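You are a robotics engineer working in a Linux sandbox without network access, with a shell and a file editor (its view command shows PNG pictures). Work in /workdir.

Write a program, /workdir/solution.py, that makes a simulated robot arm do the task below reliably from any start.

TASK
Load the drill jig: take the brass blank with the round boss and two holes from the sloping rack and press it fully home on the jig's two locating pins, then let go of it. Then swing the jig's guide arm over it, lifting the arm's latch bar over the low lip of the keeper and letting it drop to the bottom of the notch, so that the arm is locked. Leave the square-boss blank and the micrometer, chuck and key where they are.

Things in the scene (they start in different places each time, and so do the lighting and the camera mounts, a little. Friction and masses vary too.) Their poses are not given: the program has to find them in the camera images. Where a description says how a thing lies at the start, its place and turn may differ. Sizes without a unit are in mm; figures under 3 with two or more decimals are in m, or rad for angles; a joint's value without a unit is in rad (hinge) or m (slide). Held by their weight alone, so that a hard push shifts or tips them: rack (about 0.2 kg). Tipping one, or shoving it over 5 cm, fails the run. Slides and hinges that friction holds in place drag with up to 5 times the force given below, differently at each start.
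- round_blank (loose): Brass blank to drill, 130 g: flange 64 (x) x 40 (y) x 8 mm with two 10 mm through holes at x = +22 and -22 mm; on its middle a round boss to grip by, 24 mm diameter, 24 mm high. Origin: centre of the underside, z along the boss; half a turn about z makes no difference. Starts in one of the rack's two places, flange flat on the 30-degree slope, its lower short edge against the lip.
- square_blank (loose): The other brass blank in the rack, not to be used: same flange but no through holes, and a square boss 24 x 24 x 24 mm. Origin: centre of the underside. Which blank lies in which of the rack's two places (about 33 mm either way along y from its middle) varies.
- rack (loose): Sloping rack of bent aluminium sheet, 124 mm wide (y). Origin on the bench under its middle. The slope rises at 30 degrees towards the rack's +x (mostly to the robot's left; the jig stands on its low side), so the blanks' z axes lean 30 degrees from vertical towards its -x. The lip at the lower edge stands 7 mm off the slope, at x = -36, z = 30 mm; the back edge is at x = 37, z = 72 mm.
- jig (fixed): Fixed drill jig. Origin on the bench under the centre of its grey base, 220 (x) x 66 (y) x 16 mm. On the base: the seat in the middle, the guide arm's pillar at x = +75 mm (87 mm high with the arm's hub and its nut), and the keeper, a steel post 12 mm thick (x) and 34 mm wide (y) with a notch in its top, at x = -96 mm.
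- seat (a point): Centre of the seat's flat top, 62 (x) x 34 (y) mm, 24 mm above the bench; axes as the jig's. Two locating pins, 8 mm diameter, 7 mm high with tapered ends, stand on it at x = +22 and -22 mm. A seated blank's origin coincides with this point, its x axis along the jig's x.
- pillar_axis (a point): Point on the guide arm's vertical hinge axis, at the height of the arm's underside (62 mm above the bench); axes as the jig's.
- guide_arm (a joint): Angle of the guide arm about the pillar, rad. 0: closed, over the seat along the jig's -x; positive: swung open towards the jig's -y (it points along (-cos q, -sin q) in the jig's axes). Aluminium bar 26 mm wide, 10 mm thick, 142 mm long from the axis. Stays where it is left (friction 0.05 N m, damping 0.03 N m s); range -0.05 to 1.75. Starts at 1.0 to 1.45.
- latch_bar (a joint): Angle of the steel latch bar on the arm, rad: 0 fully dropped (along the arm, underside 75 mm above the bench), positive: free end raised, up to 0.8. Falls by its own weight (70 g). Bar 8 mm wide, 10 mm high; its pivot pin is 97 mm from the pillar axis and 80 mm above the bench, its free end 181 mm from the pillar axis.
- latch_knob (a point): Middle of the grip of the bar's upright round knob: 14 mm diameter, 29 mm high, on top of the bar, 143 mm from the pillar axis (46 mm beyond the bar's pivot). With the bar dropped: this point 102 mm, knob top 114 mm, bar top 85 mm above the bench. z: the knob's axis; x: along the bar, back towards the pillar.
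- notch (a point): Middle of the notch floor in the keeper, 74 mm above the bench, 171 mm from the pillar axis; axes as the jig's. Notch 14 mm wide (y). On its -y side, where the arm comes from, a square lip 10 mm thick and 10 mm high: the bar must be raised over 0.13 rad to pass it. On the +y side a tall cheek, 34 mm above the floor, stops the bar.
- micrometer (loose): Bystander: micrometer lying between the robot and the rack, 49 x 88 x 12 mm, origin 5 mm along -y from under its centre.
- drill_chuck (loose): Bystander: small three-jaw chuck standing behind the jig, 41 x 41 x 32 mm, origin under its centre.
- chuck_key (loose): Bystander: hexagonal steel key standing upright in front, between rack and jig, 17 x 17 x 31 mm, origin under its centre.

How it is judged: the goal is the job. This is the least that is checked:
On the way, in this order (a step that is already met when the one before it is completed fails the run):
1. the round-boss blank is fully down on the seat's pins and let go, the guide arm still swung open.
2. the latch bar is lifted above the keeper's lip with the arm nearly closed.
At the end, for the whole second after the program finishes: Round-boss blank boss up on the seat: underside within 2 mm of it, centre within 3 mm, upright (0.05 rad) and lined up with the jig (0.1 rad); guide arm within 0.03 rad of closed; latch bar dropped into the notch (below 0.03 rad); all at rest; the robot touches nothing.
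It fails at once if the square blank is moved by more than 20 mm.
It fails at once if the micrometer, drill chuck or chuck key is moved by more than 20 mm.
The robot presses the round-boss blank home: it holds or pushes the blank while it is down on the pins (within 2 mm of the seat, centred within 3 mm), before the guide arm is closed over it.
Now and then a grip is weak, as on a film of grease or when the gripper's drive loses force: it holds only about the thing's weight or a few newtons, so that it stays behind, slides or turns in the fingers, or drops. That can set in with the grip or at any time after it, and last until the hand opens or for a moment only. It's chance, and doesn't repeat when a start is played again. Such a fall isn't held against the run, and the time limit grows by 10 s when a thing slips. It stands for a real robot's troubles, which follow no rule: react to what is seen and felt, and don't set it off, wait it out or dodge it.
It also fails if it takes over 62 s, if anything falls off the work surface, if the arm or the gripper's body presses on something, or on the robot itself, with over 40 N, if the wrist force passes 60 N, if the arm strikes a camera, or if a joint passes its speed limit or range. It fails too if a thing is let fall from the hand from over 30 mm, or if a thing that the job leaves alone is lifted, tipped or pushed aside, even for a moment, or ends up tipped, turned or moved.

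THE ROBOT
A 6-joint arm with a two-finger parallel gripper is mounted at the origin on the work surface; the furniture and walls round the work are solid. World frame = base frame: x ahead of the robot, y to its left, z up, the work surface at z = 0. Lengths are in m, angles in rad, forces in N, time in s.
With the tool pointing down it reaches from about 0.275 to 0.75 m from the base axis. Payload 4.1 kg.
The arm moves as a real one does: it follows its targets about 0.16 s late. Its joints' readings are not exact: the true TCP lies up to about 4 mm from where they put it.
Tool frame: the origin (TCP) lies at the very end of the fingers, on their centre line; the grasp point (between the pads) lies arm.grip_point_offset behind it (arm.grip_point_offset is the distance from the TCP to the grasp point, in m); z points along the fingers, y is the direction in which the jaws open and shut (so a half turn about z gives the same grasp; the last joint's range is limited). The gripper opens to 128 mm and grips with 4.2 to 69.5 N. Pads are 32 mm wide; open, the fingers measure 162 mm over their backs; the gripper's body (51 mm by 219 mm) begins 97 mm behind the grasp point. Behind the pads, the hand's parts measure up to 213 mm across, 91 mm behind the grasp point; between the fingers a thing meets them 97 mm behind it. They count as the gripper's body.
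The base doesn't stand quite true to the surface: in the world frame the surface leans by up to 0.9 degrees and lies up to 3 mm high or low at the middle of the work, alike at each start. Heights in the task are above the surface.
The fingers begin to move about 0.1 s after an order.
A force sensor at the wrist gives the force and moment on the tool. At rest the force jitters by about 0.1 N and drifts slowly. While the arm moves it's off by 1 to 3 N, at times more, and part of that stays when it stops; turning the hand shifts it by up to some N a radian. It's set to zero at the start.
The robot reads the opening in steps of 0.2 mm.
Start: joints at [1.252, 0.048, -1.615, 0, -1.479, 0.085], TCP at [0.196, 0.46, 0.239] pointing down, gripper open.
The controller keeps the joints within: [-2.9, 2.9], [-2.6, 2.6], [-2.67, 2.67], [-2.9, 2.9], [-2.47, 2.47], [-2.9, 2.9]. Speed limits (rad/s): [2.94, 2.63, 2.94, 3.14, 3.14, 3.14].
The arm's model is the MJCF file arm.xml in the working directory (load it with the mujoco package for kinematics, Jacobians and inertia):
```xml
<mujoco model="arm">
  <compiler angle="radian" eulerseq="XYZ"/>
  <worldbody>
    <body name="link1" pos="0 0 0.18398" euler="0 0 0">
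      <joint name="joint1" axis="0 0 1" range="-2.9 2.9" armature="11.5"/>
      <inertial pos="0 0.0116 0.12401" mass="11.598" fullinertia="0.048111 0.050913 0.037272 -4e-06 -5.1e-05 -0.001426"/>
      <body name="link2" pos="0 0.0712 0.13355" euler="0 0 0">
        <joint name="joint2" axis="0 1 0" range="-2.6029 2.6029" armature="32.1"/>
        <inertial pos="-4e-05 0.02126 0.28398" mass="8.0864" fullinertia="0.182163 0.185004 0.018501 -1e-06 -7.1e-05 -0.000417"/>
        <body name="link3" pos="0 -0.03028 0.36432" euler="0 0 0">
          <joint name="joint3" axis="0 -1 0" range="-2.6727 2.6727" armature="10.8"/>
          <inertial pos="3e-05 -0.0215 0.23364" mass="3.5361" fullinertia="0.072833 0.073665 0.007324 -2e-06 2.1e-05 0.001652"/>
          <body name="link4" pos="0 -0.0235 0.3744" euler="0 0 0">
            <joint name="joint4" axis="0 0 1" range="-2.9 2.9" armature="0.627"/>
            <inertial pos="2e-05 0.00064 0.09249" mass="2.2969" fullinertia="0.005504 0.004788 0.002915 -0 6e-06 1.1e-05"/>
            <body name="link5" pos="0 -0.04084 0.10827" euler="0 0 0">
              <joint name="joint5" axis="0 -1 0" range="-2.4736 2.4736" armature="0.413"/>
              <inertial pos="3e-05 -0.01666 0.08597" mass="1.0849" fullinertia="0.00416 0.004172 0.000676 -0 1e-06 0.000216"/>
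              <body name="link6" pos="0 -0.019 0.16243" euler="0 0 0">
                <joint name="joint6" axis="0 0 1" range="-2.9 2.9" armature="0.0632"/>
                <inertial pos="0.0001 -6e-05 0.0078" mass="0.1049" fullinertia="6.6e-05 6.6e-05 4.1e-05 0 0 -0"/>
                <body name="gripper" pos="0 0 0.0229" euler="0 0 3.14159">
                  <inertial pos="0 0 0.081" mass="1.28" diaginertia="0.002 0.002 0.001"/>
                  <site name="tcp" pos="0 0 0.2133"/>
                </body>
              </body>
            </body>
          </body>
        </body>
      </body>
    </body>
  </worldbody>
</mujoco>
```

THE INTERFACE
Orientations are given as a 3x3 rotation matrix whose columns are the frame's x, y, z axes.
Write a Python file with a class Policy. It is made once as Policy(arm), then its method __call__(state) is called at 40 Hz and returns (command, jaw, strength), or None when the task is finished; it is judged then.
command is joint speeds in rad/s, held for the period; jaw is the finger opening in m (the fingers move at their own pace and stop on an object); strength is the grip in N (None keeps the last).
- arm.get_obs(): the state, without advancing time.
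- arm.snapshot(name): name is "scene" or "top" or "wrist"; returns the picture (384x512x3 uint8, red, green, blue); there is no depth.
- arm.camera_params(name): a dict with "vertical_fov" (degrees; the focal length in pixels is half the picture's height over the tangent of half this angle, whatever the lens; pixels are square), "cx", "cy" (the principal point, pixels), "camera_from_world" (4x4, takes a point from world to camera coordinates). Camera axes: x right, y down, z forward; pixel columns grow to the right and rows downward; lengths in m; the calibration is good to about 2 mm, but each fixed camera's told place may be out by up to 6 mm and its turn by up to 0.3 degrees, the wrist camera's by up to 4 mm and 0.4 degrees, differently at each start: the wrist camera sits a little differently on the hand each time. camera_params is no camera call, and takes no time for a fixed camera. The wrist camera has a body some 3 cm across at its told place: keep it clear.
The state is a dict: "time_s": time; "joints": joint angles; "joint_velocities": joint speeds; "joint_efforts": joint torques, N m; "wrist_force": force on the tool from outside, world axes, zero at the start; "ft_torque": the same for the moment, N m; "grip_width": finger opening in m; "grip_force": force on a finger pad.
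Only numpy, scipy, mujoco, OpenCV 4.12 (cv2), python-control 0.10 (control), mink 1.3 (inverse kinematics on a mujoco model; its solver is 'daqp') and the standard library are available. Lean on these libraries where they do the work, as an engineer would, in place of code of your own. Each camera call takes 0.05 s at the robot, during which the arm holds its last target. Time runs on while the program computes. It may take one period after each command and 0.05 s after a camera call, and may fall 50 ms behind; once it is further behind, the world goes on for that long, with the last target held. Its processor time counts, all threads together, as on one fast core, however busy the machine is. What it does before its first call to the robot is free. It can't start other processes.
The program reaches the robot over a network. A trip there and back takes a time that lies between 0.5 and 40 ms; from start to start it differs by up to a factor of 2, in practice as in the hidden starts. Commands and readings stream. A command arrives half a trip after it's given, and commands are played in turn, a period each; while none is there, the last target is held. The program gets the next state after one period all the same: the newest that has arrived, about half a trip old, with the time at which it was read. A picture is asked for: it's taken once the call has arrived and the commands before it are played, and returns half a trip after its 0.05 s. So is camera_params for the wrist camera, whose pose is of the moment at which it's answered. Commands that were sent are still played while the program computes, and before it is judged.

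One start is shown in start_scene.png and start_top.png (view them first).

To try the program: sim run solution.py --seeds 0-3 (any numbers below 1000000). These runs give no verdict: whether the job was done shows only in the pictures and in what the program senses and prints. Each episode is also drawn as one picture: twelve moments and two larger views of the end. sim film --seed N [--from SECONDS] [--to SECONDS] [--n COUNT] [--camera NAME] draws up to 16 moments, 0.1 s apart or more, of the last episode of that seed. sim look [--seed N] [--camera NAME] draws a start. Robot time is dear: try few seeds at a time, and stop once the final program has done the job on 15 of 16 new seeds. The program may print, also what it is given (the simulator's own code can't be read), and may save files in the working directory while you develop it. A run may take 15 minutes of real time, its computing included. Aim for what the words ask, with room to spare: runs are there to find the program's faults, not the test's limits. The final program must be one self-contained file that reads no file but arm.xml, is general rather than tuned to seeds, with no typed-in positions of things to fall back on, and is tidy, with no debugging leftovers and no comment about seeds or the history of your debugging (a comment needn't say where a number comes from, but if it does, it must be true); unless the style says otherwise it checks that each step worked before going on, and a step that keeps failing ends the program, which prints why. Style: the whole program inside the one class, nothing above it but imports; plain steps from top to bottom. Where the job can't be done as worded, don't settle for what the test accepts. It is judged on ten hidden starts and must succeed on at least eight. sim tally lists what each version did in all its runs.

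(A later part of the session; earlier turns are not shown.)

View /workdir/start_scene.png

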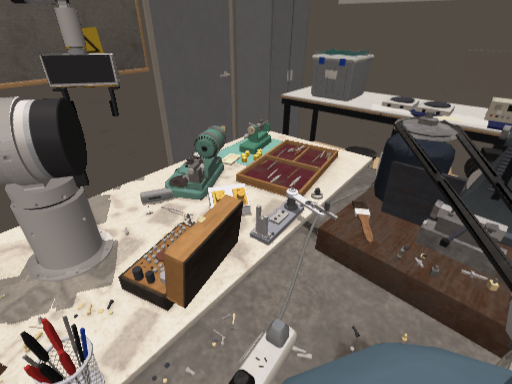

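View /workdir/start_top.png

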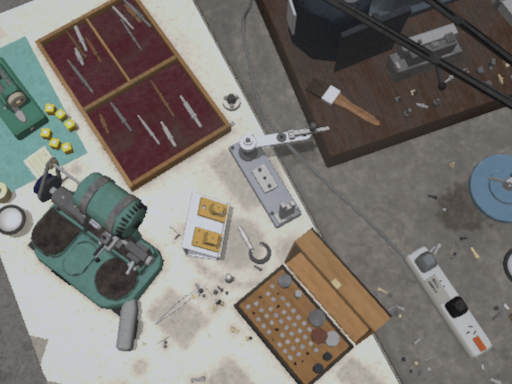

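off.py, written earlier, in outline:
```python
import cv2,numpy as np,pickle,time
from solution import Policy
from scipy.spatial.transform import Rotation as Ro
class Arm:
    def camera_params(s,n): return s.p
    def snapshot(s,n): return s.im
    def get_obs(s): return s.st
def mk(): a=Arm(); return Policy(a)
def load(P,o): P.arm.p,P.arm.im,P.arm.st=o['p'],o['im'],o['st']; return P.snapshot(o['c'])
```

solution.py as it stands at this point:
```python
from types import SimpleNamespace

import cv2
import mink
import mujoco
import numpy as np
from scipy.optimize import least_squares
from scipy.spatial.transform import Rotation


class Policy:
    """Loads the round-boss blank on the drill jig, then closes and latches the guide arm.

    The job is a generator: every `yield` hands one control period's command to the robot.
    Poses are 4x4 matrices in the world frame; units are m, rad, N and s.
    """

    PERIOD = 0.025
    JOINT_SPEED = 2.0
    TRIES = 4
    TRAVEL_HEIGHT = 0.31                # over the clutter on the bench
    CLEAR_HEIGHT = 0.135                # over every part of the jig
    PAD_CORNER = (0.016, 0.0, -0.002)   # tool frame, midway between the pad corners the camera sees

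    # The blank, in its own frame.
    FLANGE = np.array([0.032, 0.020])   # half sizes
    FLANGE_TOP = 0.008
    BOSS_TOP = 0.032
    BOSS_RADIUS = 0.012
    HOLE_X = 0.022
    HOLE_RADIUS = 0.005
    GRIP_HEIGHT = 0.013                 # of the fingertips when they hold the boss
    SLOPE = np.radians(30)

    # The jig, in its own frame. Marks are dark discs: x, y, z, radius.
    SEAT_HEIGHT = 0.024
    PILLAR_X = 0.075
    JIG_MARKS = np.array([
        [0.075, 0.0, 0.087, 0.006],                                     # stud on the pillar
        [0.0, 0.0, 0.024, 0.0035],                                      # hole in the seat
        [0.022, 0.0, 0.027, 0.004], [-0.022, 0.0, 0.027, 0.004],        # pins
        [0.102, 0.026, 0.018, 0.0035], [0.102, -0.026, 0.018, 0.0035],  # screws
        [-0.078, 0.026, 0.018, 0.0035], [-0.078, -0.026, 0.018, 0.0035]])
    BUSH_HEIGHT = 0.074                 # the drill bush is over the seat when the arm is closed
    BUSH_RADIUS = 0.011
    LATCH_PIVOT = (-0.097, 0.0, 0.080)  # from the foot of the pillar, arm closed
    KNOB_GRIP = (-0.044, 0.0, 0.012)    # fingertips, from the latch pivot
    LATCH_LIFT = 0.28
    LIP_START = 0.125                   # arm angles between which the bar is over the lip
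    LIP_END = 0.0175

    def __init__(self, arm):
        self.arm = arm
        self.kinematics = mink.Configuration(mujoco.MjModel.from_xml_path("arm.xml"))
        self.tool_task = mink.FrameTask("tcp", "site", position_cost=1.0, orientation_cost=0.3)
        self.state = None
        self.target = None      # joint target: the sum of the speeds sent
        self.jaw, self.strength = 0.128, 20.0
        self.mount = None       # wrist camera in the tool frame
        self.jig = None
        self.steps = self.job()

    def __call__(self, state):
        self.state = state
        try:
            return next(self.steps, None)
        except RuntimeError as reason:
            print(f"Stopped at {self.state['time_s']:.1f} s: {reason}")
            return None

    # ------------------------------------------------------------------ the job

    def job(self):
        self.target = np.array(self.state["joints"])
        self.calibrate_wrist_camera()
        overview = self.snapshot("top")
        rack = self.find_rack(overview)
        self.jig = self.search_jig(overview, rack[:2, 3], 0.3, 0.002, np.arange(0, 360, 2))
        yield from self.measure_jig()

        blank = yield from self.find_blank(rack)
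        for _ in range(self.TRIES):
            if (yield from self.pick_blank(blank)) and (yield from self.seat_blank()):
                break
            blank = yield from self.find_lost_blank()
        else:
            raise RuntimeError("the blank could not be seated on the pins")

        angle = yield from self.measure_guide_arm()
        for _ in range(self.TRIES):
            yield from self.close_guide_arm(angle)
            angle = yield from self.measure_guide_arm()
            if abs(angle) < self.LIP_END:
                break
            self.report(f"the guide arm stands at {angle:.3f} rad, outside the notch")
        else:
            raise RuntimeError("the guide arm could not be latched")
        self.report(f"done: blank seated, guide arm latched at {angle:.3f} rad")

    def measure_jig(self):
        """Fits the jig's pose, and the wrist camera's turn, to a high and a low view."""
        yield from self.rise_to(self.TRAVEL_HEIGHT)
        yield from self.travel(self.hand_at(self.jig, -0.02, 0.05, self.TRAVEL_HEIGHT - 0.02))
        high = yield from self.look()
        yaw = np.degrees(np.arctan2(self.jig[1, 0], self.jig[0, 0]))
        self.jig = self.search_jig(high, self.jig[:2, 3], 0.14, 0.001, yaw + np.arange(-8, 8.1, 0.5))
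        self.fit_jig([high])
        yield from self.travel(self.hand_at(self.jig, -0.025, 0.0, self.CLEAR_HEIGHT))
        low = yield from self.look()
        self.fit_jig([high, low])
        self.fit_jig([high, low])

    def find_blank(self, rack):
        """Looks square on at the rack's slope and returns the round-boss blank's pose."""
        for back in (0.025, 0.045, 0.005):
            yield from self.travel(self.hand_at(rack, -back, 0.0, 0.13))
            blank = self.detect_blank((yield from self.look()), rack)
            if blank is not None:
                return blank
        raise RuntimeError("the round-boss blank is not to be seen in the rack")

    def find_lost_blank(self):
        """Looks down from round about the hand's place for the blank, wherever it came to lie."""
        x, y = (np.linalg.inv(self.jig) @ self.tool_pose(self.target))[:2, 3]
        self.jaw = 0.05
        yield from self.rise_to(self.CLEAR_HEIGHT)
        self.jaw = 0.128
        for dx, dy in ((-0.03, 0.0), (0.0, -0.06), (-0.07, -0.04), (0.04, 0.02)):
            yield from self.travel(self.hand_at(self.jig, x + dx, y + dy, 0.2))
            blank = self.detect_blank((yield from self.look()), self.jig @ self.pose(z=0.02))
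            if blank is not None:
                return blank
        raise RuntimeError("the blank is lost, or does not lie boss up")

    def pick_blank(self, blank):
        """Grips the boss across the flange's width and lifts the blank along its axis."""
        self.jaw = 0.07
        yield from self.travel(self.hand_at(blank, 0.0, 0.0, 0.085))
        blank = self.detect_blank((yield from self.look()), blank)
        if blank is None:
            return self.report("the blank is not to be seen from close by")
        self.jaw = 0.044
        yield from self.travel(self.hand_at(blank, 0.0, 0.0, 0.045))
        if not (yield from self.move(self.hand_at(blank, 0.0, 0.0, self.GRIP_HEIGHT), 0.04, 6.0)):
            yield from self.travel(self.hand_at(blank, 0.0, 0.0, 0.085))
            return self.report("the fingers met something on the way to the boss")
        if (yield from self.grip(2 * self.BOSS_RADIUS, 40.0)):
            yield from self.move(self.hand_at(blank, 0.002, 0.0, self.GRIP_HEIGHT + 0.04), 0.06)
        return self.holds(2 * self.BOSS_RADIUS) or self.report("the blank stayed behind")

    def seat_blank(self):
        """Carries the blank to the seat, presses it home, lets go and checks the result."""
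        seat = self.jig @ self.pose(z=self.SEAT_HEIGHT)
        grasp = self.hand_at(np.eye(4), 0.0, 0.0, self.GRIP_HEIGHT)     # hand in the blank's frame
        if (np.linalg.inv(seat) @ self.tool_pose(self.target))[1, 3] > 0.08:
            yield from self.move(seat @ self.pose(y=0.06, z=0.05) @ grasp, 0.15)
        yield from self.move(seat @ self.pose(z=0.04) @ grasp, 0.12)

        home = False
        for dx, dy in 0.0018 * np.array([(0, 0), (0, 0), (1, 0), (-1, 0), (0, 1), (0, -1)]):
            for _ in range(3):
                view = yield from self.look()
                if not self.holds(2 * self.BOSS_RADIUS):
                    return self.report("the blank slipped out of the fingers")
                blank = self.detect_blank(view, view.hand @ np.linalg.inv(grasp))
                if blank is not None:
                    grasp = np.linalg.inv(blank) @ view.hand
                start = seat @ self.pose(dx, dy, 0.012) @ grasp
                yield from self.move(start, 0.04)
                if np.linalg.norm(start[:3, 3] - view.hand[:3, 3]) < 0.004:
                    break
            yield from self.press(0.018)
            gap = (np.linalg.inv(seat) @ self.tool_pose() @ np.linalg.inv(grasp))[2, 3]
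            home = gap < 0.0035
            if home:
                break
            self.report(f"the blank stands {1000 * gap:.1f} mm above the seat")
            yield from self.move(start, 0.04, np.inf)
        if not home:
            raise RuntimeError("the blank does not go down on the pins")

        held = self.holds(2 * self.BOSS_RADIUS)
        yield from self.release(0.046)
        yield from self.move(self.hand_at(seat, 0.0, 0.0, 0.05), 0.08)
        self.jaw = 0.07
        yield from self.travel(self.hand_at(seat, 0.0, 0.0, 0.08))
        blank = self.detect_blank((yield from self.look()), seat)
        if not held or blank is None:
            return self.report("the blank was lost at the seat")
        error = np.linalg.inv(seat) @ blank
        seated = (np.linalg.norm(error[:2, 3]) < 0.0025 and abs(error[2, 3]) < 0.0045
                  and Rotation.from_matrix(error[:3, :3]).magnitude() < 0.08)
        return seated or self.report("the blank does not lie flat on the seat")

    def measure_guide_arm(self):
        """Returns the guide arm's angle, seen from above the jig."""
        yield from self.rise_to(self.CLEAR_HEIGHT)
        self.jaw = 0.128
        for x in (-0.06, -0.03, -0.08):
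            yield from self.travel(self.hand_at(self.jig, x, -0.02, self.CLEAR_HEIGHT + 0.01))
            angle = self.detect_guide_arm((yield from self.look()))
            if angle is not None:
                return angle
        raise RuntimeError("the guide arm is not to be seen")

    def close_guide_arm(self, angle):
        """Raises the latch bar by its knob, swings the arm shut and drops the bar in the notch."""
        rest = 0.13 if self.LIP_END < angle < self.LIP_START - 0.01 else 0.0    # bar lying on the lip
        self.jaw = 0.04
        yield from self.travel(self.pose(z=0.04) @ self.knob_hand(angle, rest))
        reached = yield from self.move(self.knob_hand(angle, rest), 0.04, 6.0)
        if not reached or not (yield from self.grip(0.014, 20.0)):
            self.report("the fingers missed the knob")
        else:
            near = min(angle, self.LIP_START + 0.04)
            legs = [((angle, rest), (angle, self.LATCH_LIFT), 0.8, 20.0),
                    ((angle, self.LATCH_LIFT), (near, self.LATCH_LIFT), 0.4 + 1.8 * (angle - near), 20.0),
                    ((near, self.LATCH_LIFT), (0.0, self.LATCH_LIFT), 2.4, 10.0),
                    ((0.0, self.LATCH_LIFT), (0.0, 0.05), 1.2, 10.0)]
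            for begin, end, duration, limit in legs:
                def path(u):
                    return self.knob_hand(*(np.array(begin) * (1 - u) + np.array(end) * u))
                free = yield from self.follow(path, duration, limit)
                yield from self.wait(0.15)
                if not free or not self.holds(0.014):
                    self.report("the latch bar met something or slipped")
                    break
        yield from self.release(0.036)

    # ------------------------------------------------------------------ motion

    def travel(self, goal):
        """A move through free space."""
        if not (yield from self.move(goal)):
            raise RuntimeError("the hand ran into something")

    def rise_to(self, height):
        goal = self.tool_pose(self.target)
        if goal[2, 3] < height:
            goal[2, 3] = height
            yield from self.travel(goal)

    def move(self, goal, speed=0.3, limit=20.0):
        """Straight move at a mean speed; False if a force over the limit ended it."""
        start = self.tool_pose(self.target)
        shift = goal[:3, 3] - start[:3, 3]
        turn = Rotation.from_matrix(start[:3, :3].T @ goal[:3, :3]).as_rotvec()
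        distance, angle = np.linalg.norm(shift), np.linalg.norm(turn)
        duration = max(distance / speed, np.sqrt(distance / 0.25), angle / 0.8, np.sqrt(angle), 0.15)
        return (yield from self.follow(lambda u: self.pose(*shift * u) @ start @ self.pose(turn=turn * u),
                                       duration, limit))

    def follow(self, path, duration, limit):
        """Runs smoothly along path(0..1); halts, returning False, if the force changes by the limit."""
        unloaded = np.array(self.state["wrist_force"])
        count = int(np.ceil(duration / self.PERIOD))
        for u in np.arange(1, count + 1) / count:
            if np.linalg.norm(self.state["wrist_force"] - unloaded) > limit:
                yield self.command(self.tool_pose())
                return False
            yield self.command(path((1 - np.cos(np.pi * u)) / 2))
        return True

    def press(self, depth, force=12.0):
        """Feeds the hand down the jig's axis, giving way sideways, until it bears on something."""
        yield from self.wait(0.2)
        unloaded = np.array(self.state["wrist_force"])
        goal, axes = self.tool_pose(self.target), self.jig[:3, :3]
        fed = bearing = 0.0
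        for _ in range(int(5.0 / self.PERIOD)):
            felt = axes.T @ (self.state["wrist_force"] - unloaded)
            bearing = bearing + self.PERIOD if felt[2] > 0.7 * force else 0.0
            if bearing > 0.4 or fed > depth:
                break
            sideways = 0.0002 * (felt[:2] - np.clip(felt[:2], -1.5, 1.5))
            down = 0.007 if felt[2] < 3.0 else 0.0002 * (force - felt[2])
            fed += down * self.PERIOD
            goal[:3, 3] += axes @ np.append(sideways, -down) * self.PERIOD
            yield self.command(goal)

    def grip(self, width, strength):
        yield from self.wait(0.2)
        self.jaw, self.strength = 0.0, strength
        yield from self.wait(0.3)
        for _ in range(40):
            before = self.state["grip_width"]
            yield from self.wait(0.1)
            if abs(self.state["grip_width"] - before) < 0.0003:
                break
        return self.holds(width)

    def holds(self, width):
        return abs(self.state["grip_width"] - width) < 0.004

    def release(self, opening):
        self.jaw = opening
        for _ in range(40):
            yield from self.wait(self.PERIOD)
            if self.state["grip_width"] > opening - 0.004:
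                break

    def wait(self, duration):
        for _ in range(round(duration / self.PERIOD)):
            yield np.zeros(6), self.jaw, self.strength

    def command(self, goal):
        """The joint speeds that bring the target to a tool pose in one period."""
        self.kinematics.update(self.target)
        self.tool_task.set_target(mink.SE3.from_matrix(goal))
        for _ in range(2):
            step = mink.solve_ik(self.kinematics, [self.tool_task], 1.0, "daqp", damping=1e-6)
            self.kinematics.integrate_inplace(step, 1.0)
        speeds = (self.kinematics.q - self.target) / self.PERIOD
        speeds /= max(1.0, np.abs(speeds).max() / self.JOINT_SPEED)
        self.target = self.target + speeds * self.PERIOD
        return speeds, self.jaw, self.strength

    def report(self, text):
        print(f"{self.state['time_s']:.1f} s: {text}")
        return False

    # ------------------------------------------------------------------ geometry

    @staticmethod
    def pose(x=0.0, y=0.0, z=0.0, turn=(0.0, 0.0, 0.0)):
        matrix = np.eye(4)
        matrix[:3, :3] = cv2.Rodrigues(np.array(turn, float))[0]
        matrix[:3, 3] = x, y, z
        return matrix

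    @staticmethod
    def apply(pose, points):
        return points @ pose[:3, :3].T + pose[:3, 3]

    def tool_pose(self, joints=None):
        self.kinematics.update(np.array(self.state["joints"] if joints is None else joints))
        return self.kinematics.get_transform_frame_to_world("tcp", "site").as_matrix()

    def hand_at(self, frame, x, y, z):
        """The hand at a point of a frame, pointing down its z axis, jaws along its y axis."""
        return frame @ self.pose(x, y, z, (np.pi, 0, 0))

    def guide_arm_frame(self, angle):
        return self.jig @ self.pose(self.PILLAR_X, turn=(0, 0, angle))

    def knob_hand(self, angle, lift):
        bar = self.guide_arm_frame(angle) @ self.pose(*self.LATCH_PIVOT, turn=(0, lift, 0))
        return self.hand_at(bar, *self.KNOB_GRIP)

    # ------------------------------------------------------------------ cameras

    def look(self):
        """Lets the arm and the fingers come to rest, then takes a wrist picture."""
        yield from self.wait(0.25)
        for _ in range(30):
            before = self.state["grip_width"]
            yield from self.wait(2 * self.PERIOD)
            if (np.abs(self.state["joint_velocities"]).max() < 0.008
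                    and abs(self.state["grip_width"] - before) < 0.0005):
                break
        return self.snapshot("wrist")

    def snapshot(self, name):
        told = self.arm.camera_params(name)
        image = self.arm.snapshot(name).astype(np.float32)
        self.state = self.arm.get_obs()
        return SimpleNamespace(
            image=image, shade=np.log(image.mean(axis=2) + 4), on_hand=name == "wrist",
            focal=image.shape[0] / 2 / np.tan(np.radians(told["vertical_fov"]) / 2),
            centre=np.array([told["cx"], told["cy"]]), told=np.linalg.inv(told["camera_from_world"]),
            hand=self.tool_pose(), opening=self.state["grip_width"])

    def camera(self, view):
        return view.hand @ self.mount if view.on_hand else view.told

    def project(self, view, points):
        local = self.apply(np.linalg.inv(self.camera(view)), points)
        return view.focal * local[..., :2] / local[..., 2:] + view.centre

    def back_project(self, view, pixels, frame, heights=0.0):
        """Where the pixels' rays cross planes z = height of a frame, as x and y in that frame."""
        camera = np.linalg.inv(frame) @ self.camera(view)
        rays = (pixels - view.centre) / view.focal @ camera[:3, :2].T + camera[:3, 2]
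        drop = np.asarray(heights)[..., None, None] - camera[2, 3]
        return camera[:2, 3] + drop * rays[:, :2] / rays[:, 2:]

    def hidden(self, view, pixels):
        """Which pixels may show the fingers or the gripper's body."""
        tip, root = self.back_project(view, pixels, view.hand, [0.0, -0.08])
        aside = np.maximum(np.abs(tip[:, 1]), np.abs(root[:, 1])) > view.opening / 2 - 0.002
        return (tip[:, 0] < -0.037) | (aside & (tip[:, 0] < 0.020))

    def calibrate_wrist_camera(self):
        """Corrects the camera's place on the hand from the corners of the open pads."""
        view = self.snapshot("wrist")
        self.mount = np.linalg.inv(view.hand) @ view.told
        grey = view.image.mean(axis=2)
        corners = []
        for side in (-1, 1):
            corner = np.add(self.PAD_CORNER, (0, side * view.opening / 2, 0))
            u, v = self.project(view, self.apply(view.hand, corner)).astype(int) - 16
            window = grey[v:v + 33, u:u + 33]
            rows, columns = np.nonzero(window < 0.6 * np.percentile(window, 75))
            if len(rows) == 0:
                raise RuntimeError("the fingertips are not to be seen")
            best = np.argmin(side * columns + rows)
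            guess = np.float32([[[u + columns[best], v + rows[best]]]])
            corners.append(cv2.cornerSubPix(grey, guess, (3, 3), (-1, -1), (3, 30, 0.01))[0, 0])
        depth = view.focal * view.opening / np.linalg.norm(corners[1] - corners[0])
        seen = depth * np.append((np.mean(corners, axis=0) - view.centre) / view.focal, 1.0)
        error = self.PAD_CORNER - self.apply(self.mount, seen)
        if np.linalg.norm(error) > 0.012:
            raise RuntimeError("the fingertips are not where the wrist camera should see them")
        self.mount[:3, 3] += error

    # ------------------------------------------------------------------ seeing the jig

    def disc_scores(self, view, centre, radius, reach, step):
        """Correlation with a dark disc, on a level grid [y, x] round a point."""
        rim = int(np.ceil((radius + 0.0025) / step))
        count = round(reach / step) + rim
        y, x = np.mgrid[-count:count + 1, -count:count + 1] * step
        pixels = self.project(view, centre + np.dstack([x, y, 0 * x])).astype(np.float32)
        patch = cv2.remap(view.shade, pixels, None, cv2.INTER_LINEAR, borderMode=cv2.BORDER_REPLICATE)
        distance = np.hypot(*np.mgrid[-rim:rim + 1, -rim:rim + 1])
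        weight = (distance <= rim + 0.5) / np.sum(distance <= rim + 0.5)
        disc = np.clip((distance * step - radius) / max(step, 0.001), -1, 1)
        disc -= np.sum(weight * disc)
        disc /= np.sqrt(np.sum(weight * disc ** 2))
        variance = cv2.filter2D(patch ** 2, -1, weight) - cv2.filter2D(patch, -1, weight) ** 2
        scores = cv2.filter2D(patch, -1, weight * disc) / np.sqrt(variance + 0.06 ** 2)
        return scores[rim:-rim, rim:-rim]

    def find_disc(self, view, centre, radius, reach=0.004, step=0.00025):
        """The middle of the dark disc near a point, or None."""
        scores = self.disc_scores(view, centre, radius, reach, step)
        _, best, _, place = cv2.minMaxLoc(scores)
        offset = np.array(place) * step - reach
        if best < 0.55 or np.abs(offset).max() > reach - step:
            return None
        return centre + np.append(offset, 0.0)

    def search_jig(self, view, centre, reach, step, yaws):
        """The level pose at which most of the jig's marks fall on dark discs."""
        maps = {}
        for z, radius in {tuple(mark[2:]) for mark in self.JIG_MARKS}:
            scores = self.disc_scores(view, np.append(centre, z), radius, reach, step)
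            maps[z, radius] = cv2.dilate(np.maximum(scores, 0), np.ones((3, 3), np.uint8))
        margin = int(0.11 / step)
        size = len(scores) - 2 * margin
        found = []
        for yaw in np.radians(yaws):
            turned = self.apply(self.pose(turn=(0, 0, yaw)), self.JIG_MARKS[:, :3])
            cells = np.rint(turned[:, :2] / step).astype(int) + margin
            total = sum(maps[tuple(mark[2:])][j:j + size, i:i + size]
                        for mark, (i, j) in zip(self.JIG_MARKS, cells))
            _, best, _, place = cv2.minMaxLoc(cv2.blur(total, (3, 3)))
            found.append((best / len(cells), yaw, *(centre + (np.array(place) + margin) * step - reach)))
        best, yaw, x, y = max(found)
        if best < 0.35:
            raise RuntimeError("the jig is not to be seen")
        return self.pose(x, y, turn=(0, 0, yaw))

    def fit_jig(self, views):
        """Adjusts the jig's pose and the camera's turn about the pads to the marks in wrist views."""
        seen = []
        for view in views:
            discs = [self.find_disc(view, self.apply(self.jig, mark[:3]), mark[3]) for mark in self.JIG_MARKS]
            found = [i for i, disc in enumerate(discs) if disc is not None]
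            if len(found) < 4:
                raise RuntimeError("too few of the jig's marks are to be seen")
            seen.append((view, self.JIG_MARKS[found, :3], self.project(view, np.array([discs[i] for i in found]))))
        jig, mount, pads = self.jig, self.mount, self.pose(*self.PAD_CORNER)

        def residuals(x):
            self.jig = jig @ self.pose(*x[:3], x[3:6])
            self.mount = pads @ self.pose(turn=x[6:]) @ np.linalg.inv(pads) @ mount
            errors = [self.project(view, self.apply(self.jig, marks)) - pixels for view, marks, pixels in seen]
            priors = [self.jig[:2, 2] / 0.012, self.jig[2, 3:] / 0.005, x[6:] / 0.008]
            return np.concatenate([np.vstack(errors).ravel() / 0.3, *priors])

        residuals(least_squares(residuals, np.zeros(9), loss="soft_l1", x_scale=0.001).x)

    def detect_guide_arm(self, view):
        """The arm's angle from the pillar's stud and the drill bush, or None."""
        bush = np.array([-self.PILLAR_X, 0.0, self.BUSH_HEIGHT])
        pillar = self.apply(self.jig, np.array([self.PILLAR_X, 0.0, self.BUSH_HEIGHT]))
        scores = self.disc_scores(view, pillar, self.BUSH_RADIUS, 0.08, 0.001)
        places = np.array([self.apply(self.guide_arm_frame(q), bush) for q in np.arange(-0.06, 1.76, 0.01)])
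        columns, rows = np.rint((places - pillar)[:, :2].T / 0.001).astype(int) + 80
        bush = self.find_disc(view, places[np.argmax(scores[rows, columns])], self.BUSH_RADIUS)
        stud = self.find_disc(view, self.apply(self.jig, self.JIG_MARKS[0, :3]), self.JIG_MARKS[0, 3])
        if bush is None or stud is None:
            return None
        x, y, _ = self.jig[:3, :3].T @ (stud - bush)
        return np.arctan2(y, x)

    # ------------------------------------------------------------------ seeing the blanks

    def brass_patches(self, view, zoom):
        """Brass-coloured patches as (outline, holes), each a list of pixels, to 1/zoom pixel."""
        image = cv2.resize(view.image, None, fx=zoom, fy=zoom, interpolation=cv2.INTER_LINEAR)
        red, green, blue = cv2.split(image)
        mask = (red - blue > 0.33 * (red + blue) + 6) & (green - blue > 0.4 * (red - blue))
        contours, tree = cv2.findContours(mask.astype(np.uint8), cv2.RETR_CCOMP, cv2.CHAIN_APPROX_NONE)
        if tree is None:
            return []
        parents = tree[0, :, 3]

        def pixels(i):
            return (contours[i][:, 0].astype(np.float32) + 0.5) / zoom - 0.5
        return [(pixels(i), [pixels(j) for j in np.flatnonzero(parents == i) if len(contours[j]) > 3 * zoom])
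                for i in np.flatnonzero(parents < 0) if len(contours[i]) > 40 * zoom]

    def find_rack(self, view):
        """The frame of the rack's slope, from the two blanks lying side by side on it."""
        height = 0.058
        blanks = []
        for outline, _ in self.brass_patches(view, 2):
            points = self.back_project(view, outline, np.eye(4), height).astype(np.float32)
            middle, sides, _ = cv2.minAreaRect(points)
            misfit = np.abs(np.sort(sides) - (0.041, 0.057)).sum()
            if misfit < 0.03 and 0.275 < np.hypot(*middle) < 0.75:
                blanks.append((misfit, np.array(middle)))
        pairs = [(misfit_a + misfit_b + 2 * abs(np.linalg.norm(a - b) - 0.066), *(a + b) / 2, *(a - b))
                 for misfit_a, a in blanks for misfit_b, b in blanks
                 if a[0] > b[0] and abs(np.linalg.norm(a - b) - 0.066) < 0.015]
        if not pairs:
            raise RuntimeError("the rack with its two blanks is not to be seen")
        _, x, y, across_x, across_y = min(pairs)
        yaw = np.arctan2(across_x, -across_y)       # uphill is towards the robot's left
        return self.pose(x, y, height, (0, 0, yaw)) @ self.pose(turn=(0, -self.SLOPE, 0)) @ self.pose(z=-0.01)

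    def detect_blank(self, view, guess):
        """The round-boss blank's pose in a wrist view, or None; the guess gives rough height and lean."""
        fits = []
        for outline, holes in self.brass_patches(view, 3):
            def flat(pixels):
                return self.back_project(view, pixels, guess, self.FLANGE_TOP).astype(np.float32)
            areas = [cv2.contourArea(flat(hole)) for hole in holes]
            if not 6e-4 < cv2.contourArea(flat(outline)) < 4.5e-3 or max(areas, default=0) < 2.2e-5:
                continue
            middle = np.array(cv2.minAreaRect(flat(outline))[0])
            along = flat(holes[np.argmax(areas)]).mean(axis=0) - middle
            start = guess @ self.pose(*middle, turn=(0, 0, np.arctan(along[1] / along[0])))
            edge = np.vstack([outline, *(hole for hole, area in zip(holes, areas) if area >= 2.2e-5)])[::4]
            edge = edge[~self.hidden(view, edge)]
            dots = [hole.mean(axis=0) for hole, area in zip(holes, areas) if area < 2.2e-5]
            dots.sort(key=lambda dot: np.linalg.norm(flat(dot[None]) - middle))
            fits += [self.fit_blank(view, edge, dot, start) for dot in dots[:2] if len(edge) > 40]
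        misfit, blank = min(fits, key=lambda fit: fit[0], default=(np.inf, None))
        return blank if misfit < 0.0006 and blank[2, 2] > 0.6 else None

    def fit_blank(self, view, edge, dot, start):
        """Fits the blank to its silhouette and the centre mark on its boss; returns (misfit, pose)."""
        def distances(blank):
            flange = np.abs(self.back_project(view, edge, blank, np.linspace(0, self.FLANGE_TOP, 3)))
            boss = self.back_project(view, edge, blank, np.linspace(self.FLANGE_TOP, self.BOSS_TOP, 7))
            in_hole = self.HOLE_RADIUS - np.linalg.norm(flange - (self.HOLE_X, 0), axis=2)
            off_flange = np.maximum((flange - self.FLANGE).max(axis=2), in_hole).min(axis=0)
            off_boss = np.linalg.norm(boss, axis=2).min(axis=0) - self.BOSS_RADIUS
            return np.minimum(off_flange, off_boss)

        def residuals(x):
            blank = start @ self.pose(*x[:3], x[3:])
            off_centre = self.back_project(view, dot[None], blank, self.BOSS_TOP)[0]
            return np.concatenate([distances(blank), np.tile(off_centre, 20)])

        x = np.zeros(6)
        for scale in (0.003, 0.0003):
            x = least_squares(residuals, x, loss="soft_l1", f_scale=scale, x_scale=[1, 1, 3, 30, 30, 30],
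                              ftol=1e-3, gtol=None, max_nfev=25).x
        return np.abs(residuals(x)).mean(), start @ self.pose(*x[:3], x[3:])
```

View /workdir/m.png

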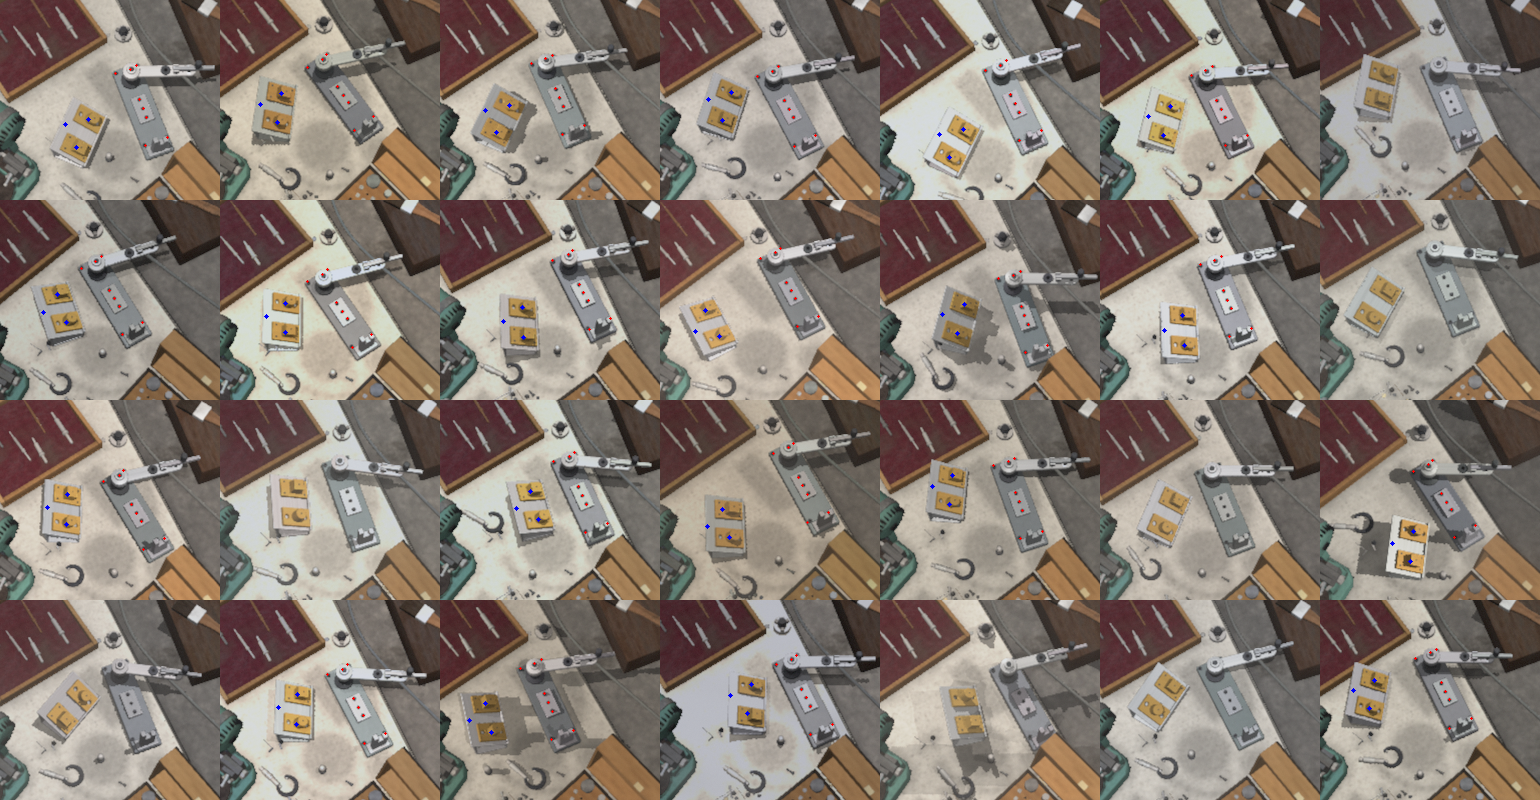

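```bash
cd /workdir; cat > t.py <<'E'
from off import *
import sys
p0=pickle.load(open('d/p0_0.pkl','rb'))
V=[]
for k,l in((0,5),(1,2)):
    o=pickle.load(open(f'd/p1_{k}.pkl','rb'))[0];P=mk()
    load(P,dict(o[0],c='wrist',p=p0['wrist'][1],im=cv2.imread(f'pics/look_{l}.png')[...,::-1]));P.calibrate_wrist_camera()
    v=load(P,o[0]);r=P.find_rack(v)
    for i in (3,4,6):
        v=load(P,o[i]);B=P.detect_blank(v,r)
        g=np.arange(-450,450)*1e-4;X,Y=np.meshgrid(g,g[200:-200],indexing='ij')
        uv=P.project(v,P.apply(B,np.dstack([X,Y,X*0+.008]))).astype('f4');R=cv2.remap(v.image,uv,None,cv2.INTER_LINEAR)
        c=R[...,0]-R[...,2]-.1*(R[...,0]+R[...,2])
        a=np.gradient(c[650:750].mean(0));b=np.gradient(np.r_[c[:,80:150].T,c[:,350:420].T].mean(0))
        f=lambda a,lo,hi,s:(lambda w:(w@np.arange(lo,hi))/w.sum())(np.clip(s*a[lo:hi]-.3*(s*a[lo:hi]).max(),0,None))
        print(k,i,'y',f(a,20,90,1)/10-25,f(a,410,480,-1)/10-25,'x',f(b,90,170,1)/10-45,f(b,730,810,-1)/10-45)
        R=R[...,::-1].astype('u1').copy();cv2.rectangle(R,(50,130),(450,770),(255,0,0));cv2.circle(R,(250,670),50,(255,0,0));V.append(R[::-1][::2,::2] if 0 else cv2.resize(R[::-1],None,fx=.6,fy=.6,interpolation=3))
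cv2.imwrite('m.png',np.hstack(V))
S=[]
for i in [1,4,15,17,31,35,43,45,47,55,57,53]:
    im=cv2.imread(f'pics/look_{i}.png').astype('f4')[130:290,160:290];s=(im[...,2]-im[...,0])/(im[...,2]+im[...,0]+10)
    S.append(cv2.applyColorMap(np.clip((s+.1)*300,0,255).astype('u1'),cv2.COLORMAP_TURBO));print(i,np.median(s),np.percentile(s[50:130,20:80],92))
cv2.imwrite('m0.png',np.hstack(S))
E
python t.py
```

View /workdir/m.png

View /workdir/m0.png

```text
0 3 y -20.47388056024939 20.32387460179264 x -32.279588620984484 33.75929320410518
0 4 y -20.64065220767135 20.18545738646317 x -32.24079814255755 33.881160099543365
0 6 y -21.716482644424683 20.011935423564665 x -32.527554711864866 33.2518429047001
1 3 y -20.40497788325574 20.572436338338292 x -32.880110284795265 35.15763869671649
1 4 y -20.36493009074814 20.462768819372116 x -32.47197164741746 35.49504571052583
1 6 y -21.824986431799996 20.327693536517167 x -32.88287662993379 35.05129760746219
1 0.048648648 0.3502144
4 0.07532468 0.37903225
15 0.03960396 0.36
17 0.027777778 0.2324501
31 0.03914591 0.31007752
35 0.033175357 0.30769232
43 0.05172414 0.32867134
45 0.048484847 0.36805898
47 0.03883495 0.32026145
55 0.054187194 0.3046595
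57 0.030303031 0.32824427
53 0.0 0.30044368
```

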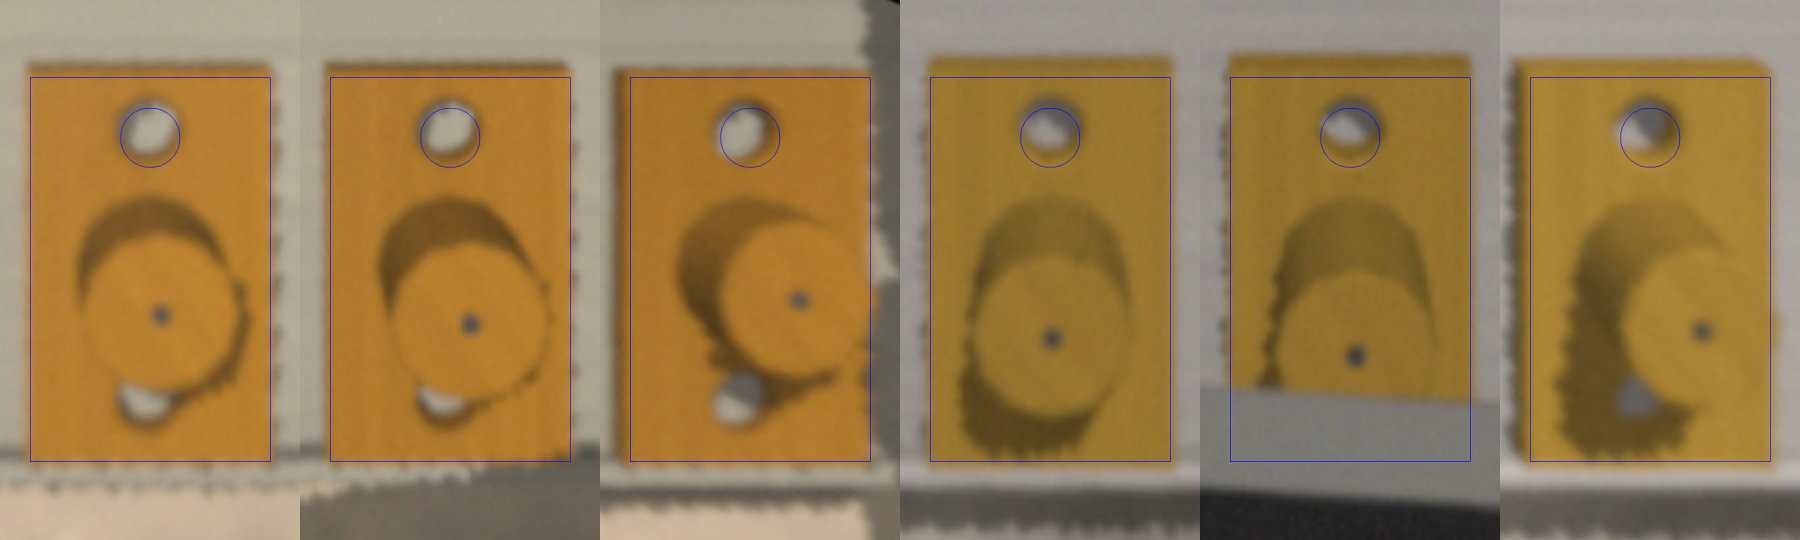

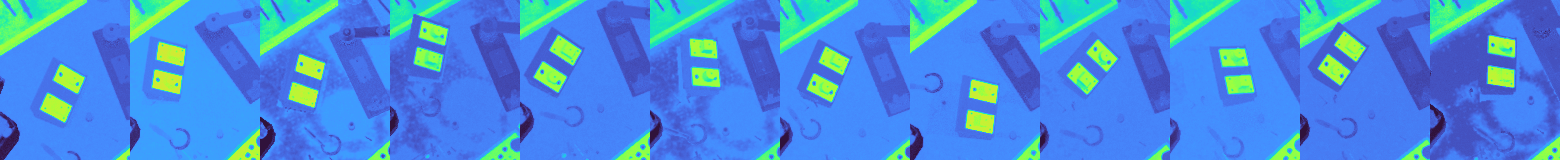

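```bash
cd /workdir; python - <<'E'
s=open('solution.py').read()
a=s.index('    def brass_patches');b=s.index('    def find_rack')
s=s[:a]+'''    def brass_patches(self, view, saturation):
        """Brass-coloured patches as (outline, holes), each outline an array of pixels."""
        red, green, blue = cv2.split(cv2.resize(view.image, None, fx=2, fy=2))
        mask = (red - blue > saturation * (red + blue) + 6) & (green - blue > 0.4 * (red - blue))
        contours, tree = cv2.findContours(mask.astype(np.uint8), cv2.RETR_CCOMP, cv2.CHAIN_APPROX_NONE)
        if tree is None:
            return []
        parents = tree[0, :, 3]

        def pixels(i):
            return contours[i][:, 0].astype(np.float32) / 2 - 0.25
        return [(pixels(i), [pixels(j) for j in np.flatnonzero(parents == i) if len(contours[j]) > 6])
                for i in np.flatnonzero(parents < 0) if len(contours[i]) > 80]

    def sharpen(self, view, edge):
        """Moves outline points to where the colour is half way between brass and background."""
        def sample(image, pixels):
            return map_coordinates(image, [pixels[..., 1], pixels[..., 0]], order=1, mode="nearest")
        colour = view.image[..., 0] - view.image[..., 2]
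        rows, columns = np.gradient(cv2.GaussianBlur(colour, (0, 0), 1.0))
        inward = np.column_stack([sample(columns, edge), sample(rows, edge)])
        inward /= np.linalg.norm(inward, axis=1, keepdims=True) + 1e-9
        for _ in range(3):
            profile = sample(colour, edge + np.linspace(-1.5, 1.5, 13)[:, None, None] * inward)
            share = np.clip((profile - profile[0]) / np.maximum(profile[-1] - profile[0], 5), 0, 1)
            edge = edge + inward * np.clip(3 * (0.5 - share.mean(axis=0)), -0.4, 0.4)[:, None]
        return edge

'''+s[b:]
s=s.replace('''        for outline, _ in self.brass_patches(view, 2):
''','''        for outline, _ in (patch for s in (0.13, 0.2, 0.28) for patch in self.brass_patches(view, s)):
''')
a=s.index('    def detect_blank');b=s.index('    def fit_blank')
s=s[:a]+'''    def detect_blank(self, view, guess):
        """The round-boss blank's pose in a wrist view, or None; the guess gives rough height and lean."""
        def flat(pixels):
            return self.back_project(view, pixels, guess, self.FLANGE_TOP).astype(np.float32)

        for saturation in (0.33, 0.42, 0.22):
            fits = []
            for outline, gaps in self.brass_patches(view, saturation):
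                # Only the round-boss blank has through holes; the square one has just small marks.
                holes = [gap for gap in gaps if cv2.contourArea(flat(gap)) >= self.HOLE_AREA]
                dots = [gap.mean(axis=0) for gap in gaps if cv2.contourArea(flat(gap)) < self.HOLE_AREA]
                if not holes or not 6e-4 < cv2.contourArea(flat(outline)) < 4.5e-3:
                    continue
                middle = np.array(cv2.minAreaRect(flat(outline))[0])
                along = flat(max(holes, key=len)).mean(axis=0) - middle
                start = guess @ self.pose(*middle, turn=(0, 0, np.arctan(along[1] / along[0])))
                edge = self.sharpen(view, np.vstack([outline, *holes])[::3])
                edge = edge[~self.hidden(view, edge)]
                dots.sort(key=lambda dot: np.linalg.norm(flat(dot[None]) - middle))
                fits += [self.fit_blank(view, edge, dot, start) for dot in dots[:2] if len(edge) > 40]
            misfit, blank = min(fits, key=lambda fit: fit[0], default=(np.inf, None))
            if misfit < 0.0005 and blank[2, 2] > 0.6:
                return blank
        return None

'''+s[b:]
s=s.replace("    GRIP_HEIGHT =","    HOLE_AREA = 2.6e-5                  # the least that is seen of a through hole\n    GRIP_HEIGHT =")
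s=s.replace("from scipy.optimize","from scipy.ndimage import map_coordinates\nfrom scipy.optimize")
open('solution.py','w').write(s)
E
python off.py
cat > dbg.sh <<'E'
# builds a logging copy of solution.py
cp solution.py dbg.py
cat >> dbg.py <<'F'

import pickle,os,time
np.set_printoptions(precision=2,suppress=True,linewidth=150)
def fmt(T): return None if T is None else np.r_[T[:3,3]*1e3,Rotation.from_matrix(T[:3,:3]).as_euler('ZYX',degrees=True)]
Base=Policy
class Policy(Base):
    def __init__(s,arm):
        super().__init__(arm); s.views=[]; s.log=[]
    def __call__(s,st):
        r=super().__call__(st)
        s.log.append((st,s.target.copy(),s.jaw))
        if r is None:
            name='d/r_%d_%d.pkl'%(s.views[1].told[0,3]*1e5,time.time()%1e5); print(name)
            pickle.dump((s.views,s.log,s.jig,s.mount),open(name,'wb'))
        return r
    def P(s,*a): print('  %.1f'%s.state['time_s'],*a)
    def snapshot(s,n):
        v=super().snapshot(n); v.t=s.state['time_s']; s.views.append(v); return v
    def fit_jig(s,v):
        super().fit_jig(v)
        if len(v)>1: s.P('jig',fmt(s.jig),'mount',fmt(s.mount))
    def fit_blank(s,*a):
        r=super().fit_blank(*a); s.mis.append(round(r[0]*1e3,2)); return r
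    def detect_blank(s,v,g):
        s.mis=[]; b=super().detect_blank(v,g); v.guess=g; v.blank=b
        s.P('blank',len(s.views)-1,fmt(b),'rel guess',None if b is None else fmt(np.linalg.inv(g)@b),*s.mis); return b
    def detect_guide_arm(s,v):
        a=super().detect_guide_arm(v); s.P('arm',a); return a
    def press(s,*a):
        r=yield from super().press(*a); s.P('pressed',fmt(np.linalg.inv(s.jig)@s.tool_pose()),s.state['wrist_force']); return r
    def grip(s,*a):
        r=yield from super().grip(*a); s.P('grip',s.state['grip_width'],s.state['grip_force'],s.state['wrist_force']); return r
F
E
sh dbg.sh
```

```text
1 [434.94 -81.76  49.34  52.11 -30.     0.  ] [ 458.94 -227.76    0.      6.      0.      0.  ] 0.09510468000000016
4 [501.64 -45.73  49.34  68.79 -30.    -0.  ] [ 501.64 -193.73    0.     20.      0.      0.  ] 0.07377233699999985
7 [477.07 -48.54  49.34  51.8  -30.     0.  ] [ 497.07 -184.54    0.      8.      0.      0.  ] 0.0662653769999999
10 [501.89 -63.51  49.34  58.57 -30.    -0.  ] [ 465.89 -197.51    0.     12.      0.      0.  ] 0.08538545900000005
13 [417.01 -64.18  49.34  49.58 -30.     0.  ] [ 475.01 -214.18    0.     10.      0.      0.  ] 0.09079610799999993
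15 [469.59 -55.13  49.34  62.8  -30.    -0.  ] [ 471.59 -181.13    0.     10.      0.      0.  ] 0.09335897800000015
17 [548.87 -61.49  49.34  66.11 -30.     0.  ] [ 480.87 -207.49    0.      8.      0.      0.  ] 0.08614175800000012
19 [497.32 -51.18  49.34  94.15 -30.     0.  ] [ 499.32 -173.18    0.     16.      0.      0.  ] 0.08452264599999992
21 [476.1  -54.08  49.34  75.28 -30.    -0.  ] [ 464.1  -182.08    0.     18.      0.      0.  ] 0.08008186700000008
23 [456.47 -86.97  49.34  78.12 -30.    -0.  ] [ 494.47 -238.97    0.     12.      0.      0.  ] 0.08823800999999998
25 [468.27 -23.52  49.34 102.9  -30.    -0.  ] [ 506.27 -213.52    0.     12.      0.      0.  ] 0.08977036500000013
27 [464.7  -85.2   49.34  61.73 -30.     0.  ] [ 442.7 -227.2    0.     4.     0.     0. ] 0.08135846400000002
29 [437.94 -84.17  49.34  78.49 -30.    -0.  ] [ 487.94 -200.17    0.      6.      0.      0.  ] 0.08469557000000005
31 [513.26 -46.63  49.34  47.35 -30.     0.  ] [ 519.26 -210.63    0.      8.      0.      0.  ] 0.0874650250000002
33 [493.96 -60.61  49.34  74.13 -30.    -0.  ] [ 453.96 -210.61    0.     14.      0.      0.  ] 0.09098439299999983
35 [502.97 -80.6   49.34  80.73 -30.     0.  ] [ 484.97 -206.6     0.      4.      0.      0.  ] 0.08276159499999958
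37 [ 484.89 -120.19   49.34   90.01  -30.      0.  ] [ 488.89 -234.19    0.      8.      0.      0.  ] 0.08352380600000009
39 [460.65 -57.77  49.34  78.24 -30.     0.  ] [ 510.65 -243.77    0.     12.      0.      0.  ] 0.10248033700000025
41 [534.59 -79.89  49.34  70.45 -30.    -0.  ] [ 476.59 -223.89    0.      4.      0.      0.  ] 0.10816070499999997
43 [483.83 -62.33  49.34  53.62 -30.     0.  ] [ 473.83 -190.33    0.      6.      0.      0.  ] 0.08580792400000004
45 [400.48 -92.64  49.34  69.21 -30.    -0.  ] [ 482.48 -196.64    0.     16.      0.      0.  ] 0.10166486299999988
47 [498.35 -75.6   49.34  36.39 -30.     0.  ] [ 478.35 -205.6     0.      6.      0.      0.  ] 0.10254824499999993
49 [487.71 -83.16  49.34  74.48 -30.     0.  ] [ 465.71 -219.16    0.     12.      0.      0.  ] 0.10011029700000007
51 [484.76 -17.72  49.34  88.6  -30.     0.  ] [ 492.76 -159.72    0.     10.      0.      0.  ] 0.10138082200000031
53 [ 496.7  -116.29   49.34   74.49  -30.      0.  ] [ 482.7  -240.29    0.     10.      0.      0.  ] 0.09442154799999969
55 [ 477.98 -101.32   49.34   87.14  -30.     -0.  ] [ 475.98 -233.32    0.     12.      0.      0.  ] 0.10152192500000012
57 [523.49 -58.59  49.34  42.76 -30.    -0.  ] [ 485.49 -206.59    0.     12.      0.      0.  ] 0.08333705800000013
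59 [535.84 -38.41  49.34  66.58 -30.    -0.  ] [ 507.84 -200.41    0.     10.      0.      0.  ] 0.09401041799999987
[  71.37   19.54 -193.2    89.98   -0.02  -12.7 ]
[501.57 -45.59  49.34  68.64 -30.     0.  ] [ 501.57 -195.59    0.     20.      0.      0.  ]
[ 504.57 -202.59    0.     21.      0.      0.  ]
[ 505.57 -203.12    3.94   20.68    0.19    0.53] [  71.07   18.85 -193.35   89.98    0.19  -12.61] 0.091896427
[ 506.52 -202.3     4.11   20.72   -0.11    0.74] [  69.89   19.31 -193.64   89.97    0.05  -12.25] 0.1391090110000004
[ 506.66 -202.36    4.03   20.7    -0.26    0.61] [  69.88   19.31 -193.65   89.97    0.05  -12.25] 0.18473673400000035
[np.float64(1.1799016658917525), np.float64(1.1799016658917525), np.float64(1.1865125550945543), np.float64(1.1835874680213159)]
2 False 0.06667856999999966
2 False 0.12839471100000033
3 [476.96 -42.57  46.36  69.5  -30.32   0.04] 0.0806646259999999
3 [476.96 -42.57  46.36  69.5  -30.32   0.04] 0.10005539799999941
4 [476.78 -43.05  46.59  69.54 -30.21   0.23] 0.02803254200000005
4 [476.78 -43.05  46.59  69.54 -30.21   0.23] 0.10297184599999998
5 [476.86 -42.97  46.09  69.77 -30.18  -0.15] 0.0244079079999997
5 [476.86 -42.97  46.09  69.77 -30.18  -0.15] 0.028938172999999345
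6 [474.98 -41.46  44.25  69.15 -30.38   1.14] 0.024828959000000594
6 [474.98 -41.46  44.25  69.15 -30.38   1.14] 0.03599727299999955
7 False 0.18742665800000058
7 False 0.12775093599999998
[  71.51   15.88 -192.25   89.97   -0.02  -12.7 ]
[463.46 -66.79  49.34  56.06 -30.     0.  ] [ 499.46 -212.79    0.     10.      0.      0.  ]
[ 494.46 -211.79    0.      9.5     0.      0.  ]
[ 495.37 -212.33    4.14    9.83    0.16    0.4 ] [  71.33   15.32 -192.35   89.97    0.15  -12.64] 0.09124277499999955
[ 496.58 -212.15    4.39    9.86   -0.17    0.42] [  70.23   15.11 -192.68   89.98    0.21  -12.31] 0.13868661999999965
[ 496.75 -212.28    4.25    9.85   -0.16    0.31] [  70.07   15.01 -192.73   89.97    0.24  -12.26] 0.18398519199999974
[np.float64(1.2460819899545694), np.float64(1.2490050419842067), np.float64(1.2424129707925355), np.float64(1.2463604351320823)]
2 [488.06 -89.67  42.6   56.77 -30.94   0.84] 0.017983988000000117
2 [488.06 -89.67  42.6   56.77 -30.94   0.84] 0.021600875999999936
3 [488.3  -87.26  46.58  57.12 -30.96   0.05] 0.024042648
3 [488.3  -87.26  46.58  57.12 -30.96   0.05] 0.029136802000000017
4 [488.28 -88.02  48.69  57.15 -30.34  -0.05] 0.1413718209999999
4 [488.28 -88.02  48.69  57.15 -30.34  -0.05] 0.0320956610000005
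5 [488.35 -88.97  51.92  57.95 -28.83  -0.99] 0.16864880500000012
5 [488.35 -88.97  51.92  57.95 -28.83  -0.99] 0.027542402999999993
6 [486.48 -86.96  45.21  56.92 -30.36   0.48] 0.019982580999999833
6 [486.48 -86.96  45.21  56.92 -30.36   0.48] 0.021185767999999605
7 [486.32 -86.82  46.11  56.77 -30.42   0.7 ] 0.021588536000000325
7 [486.32 -86.82  46.11  56.77 -30.42   0.7 ] 0.025526527000000243
```

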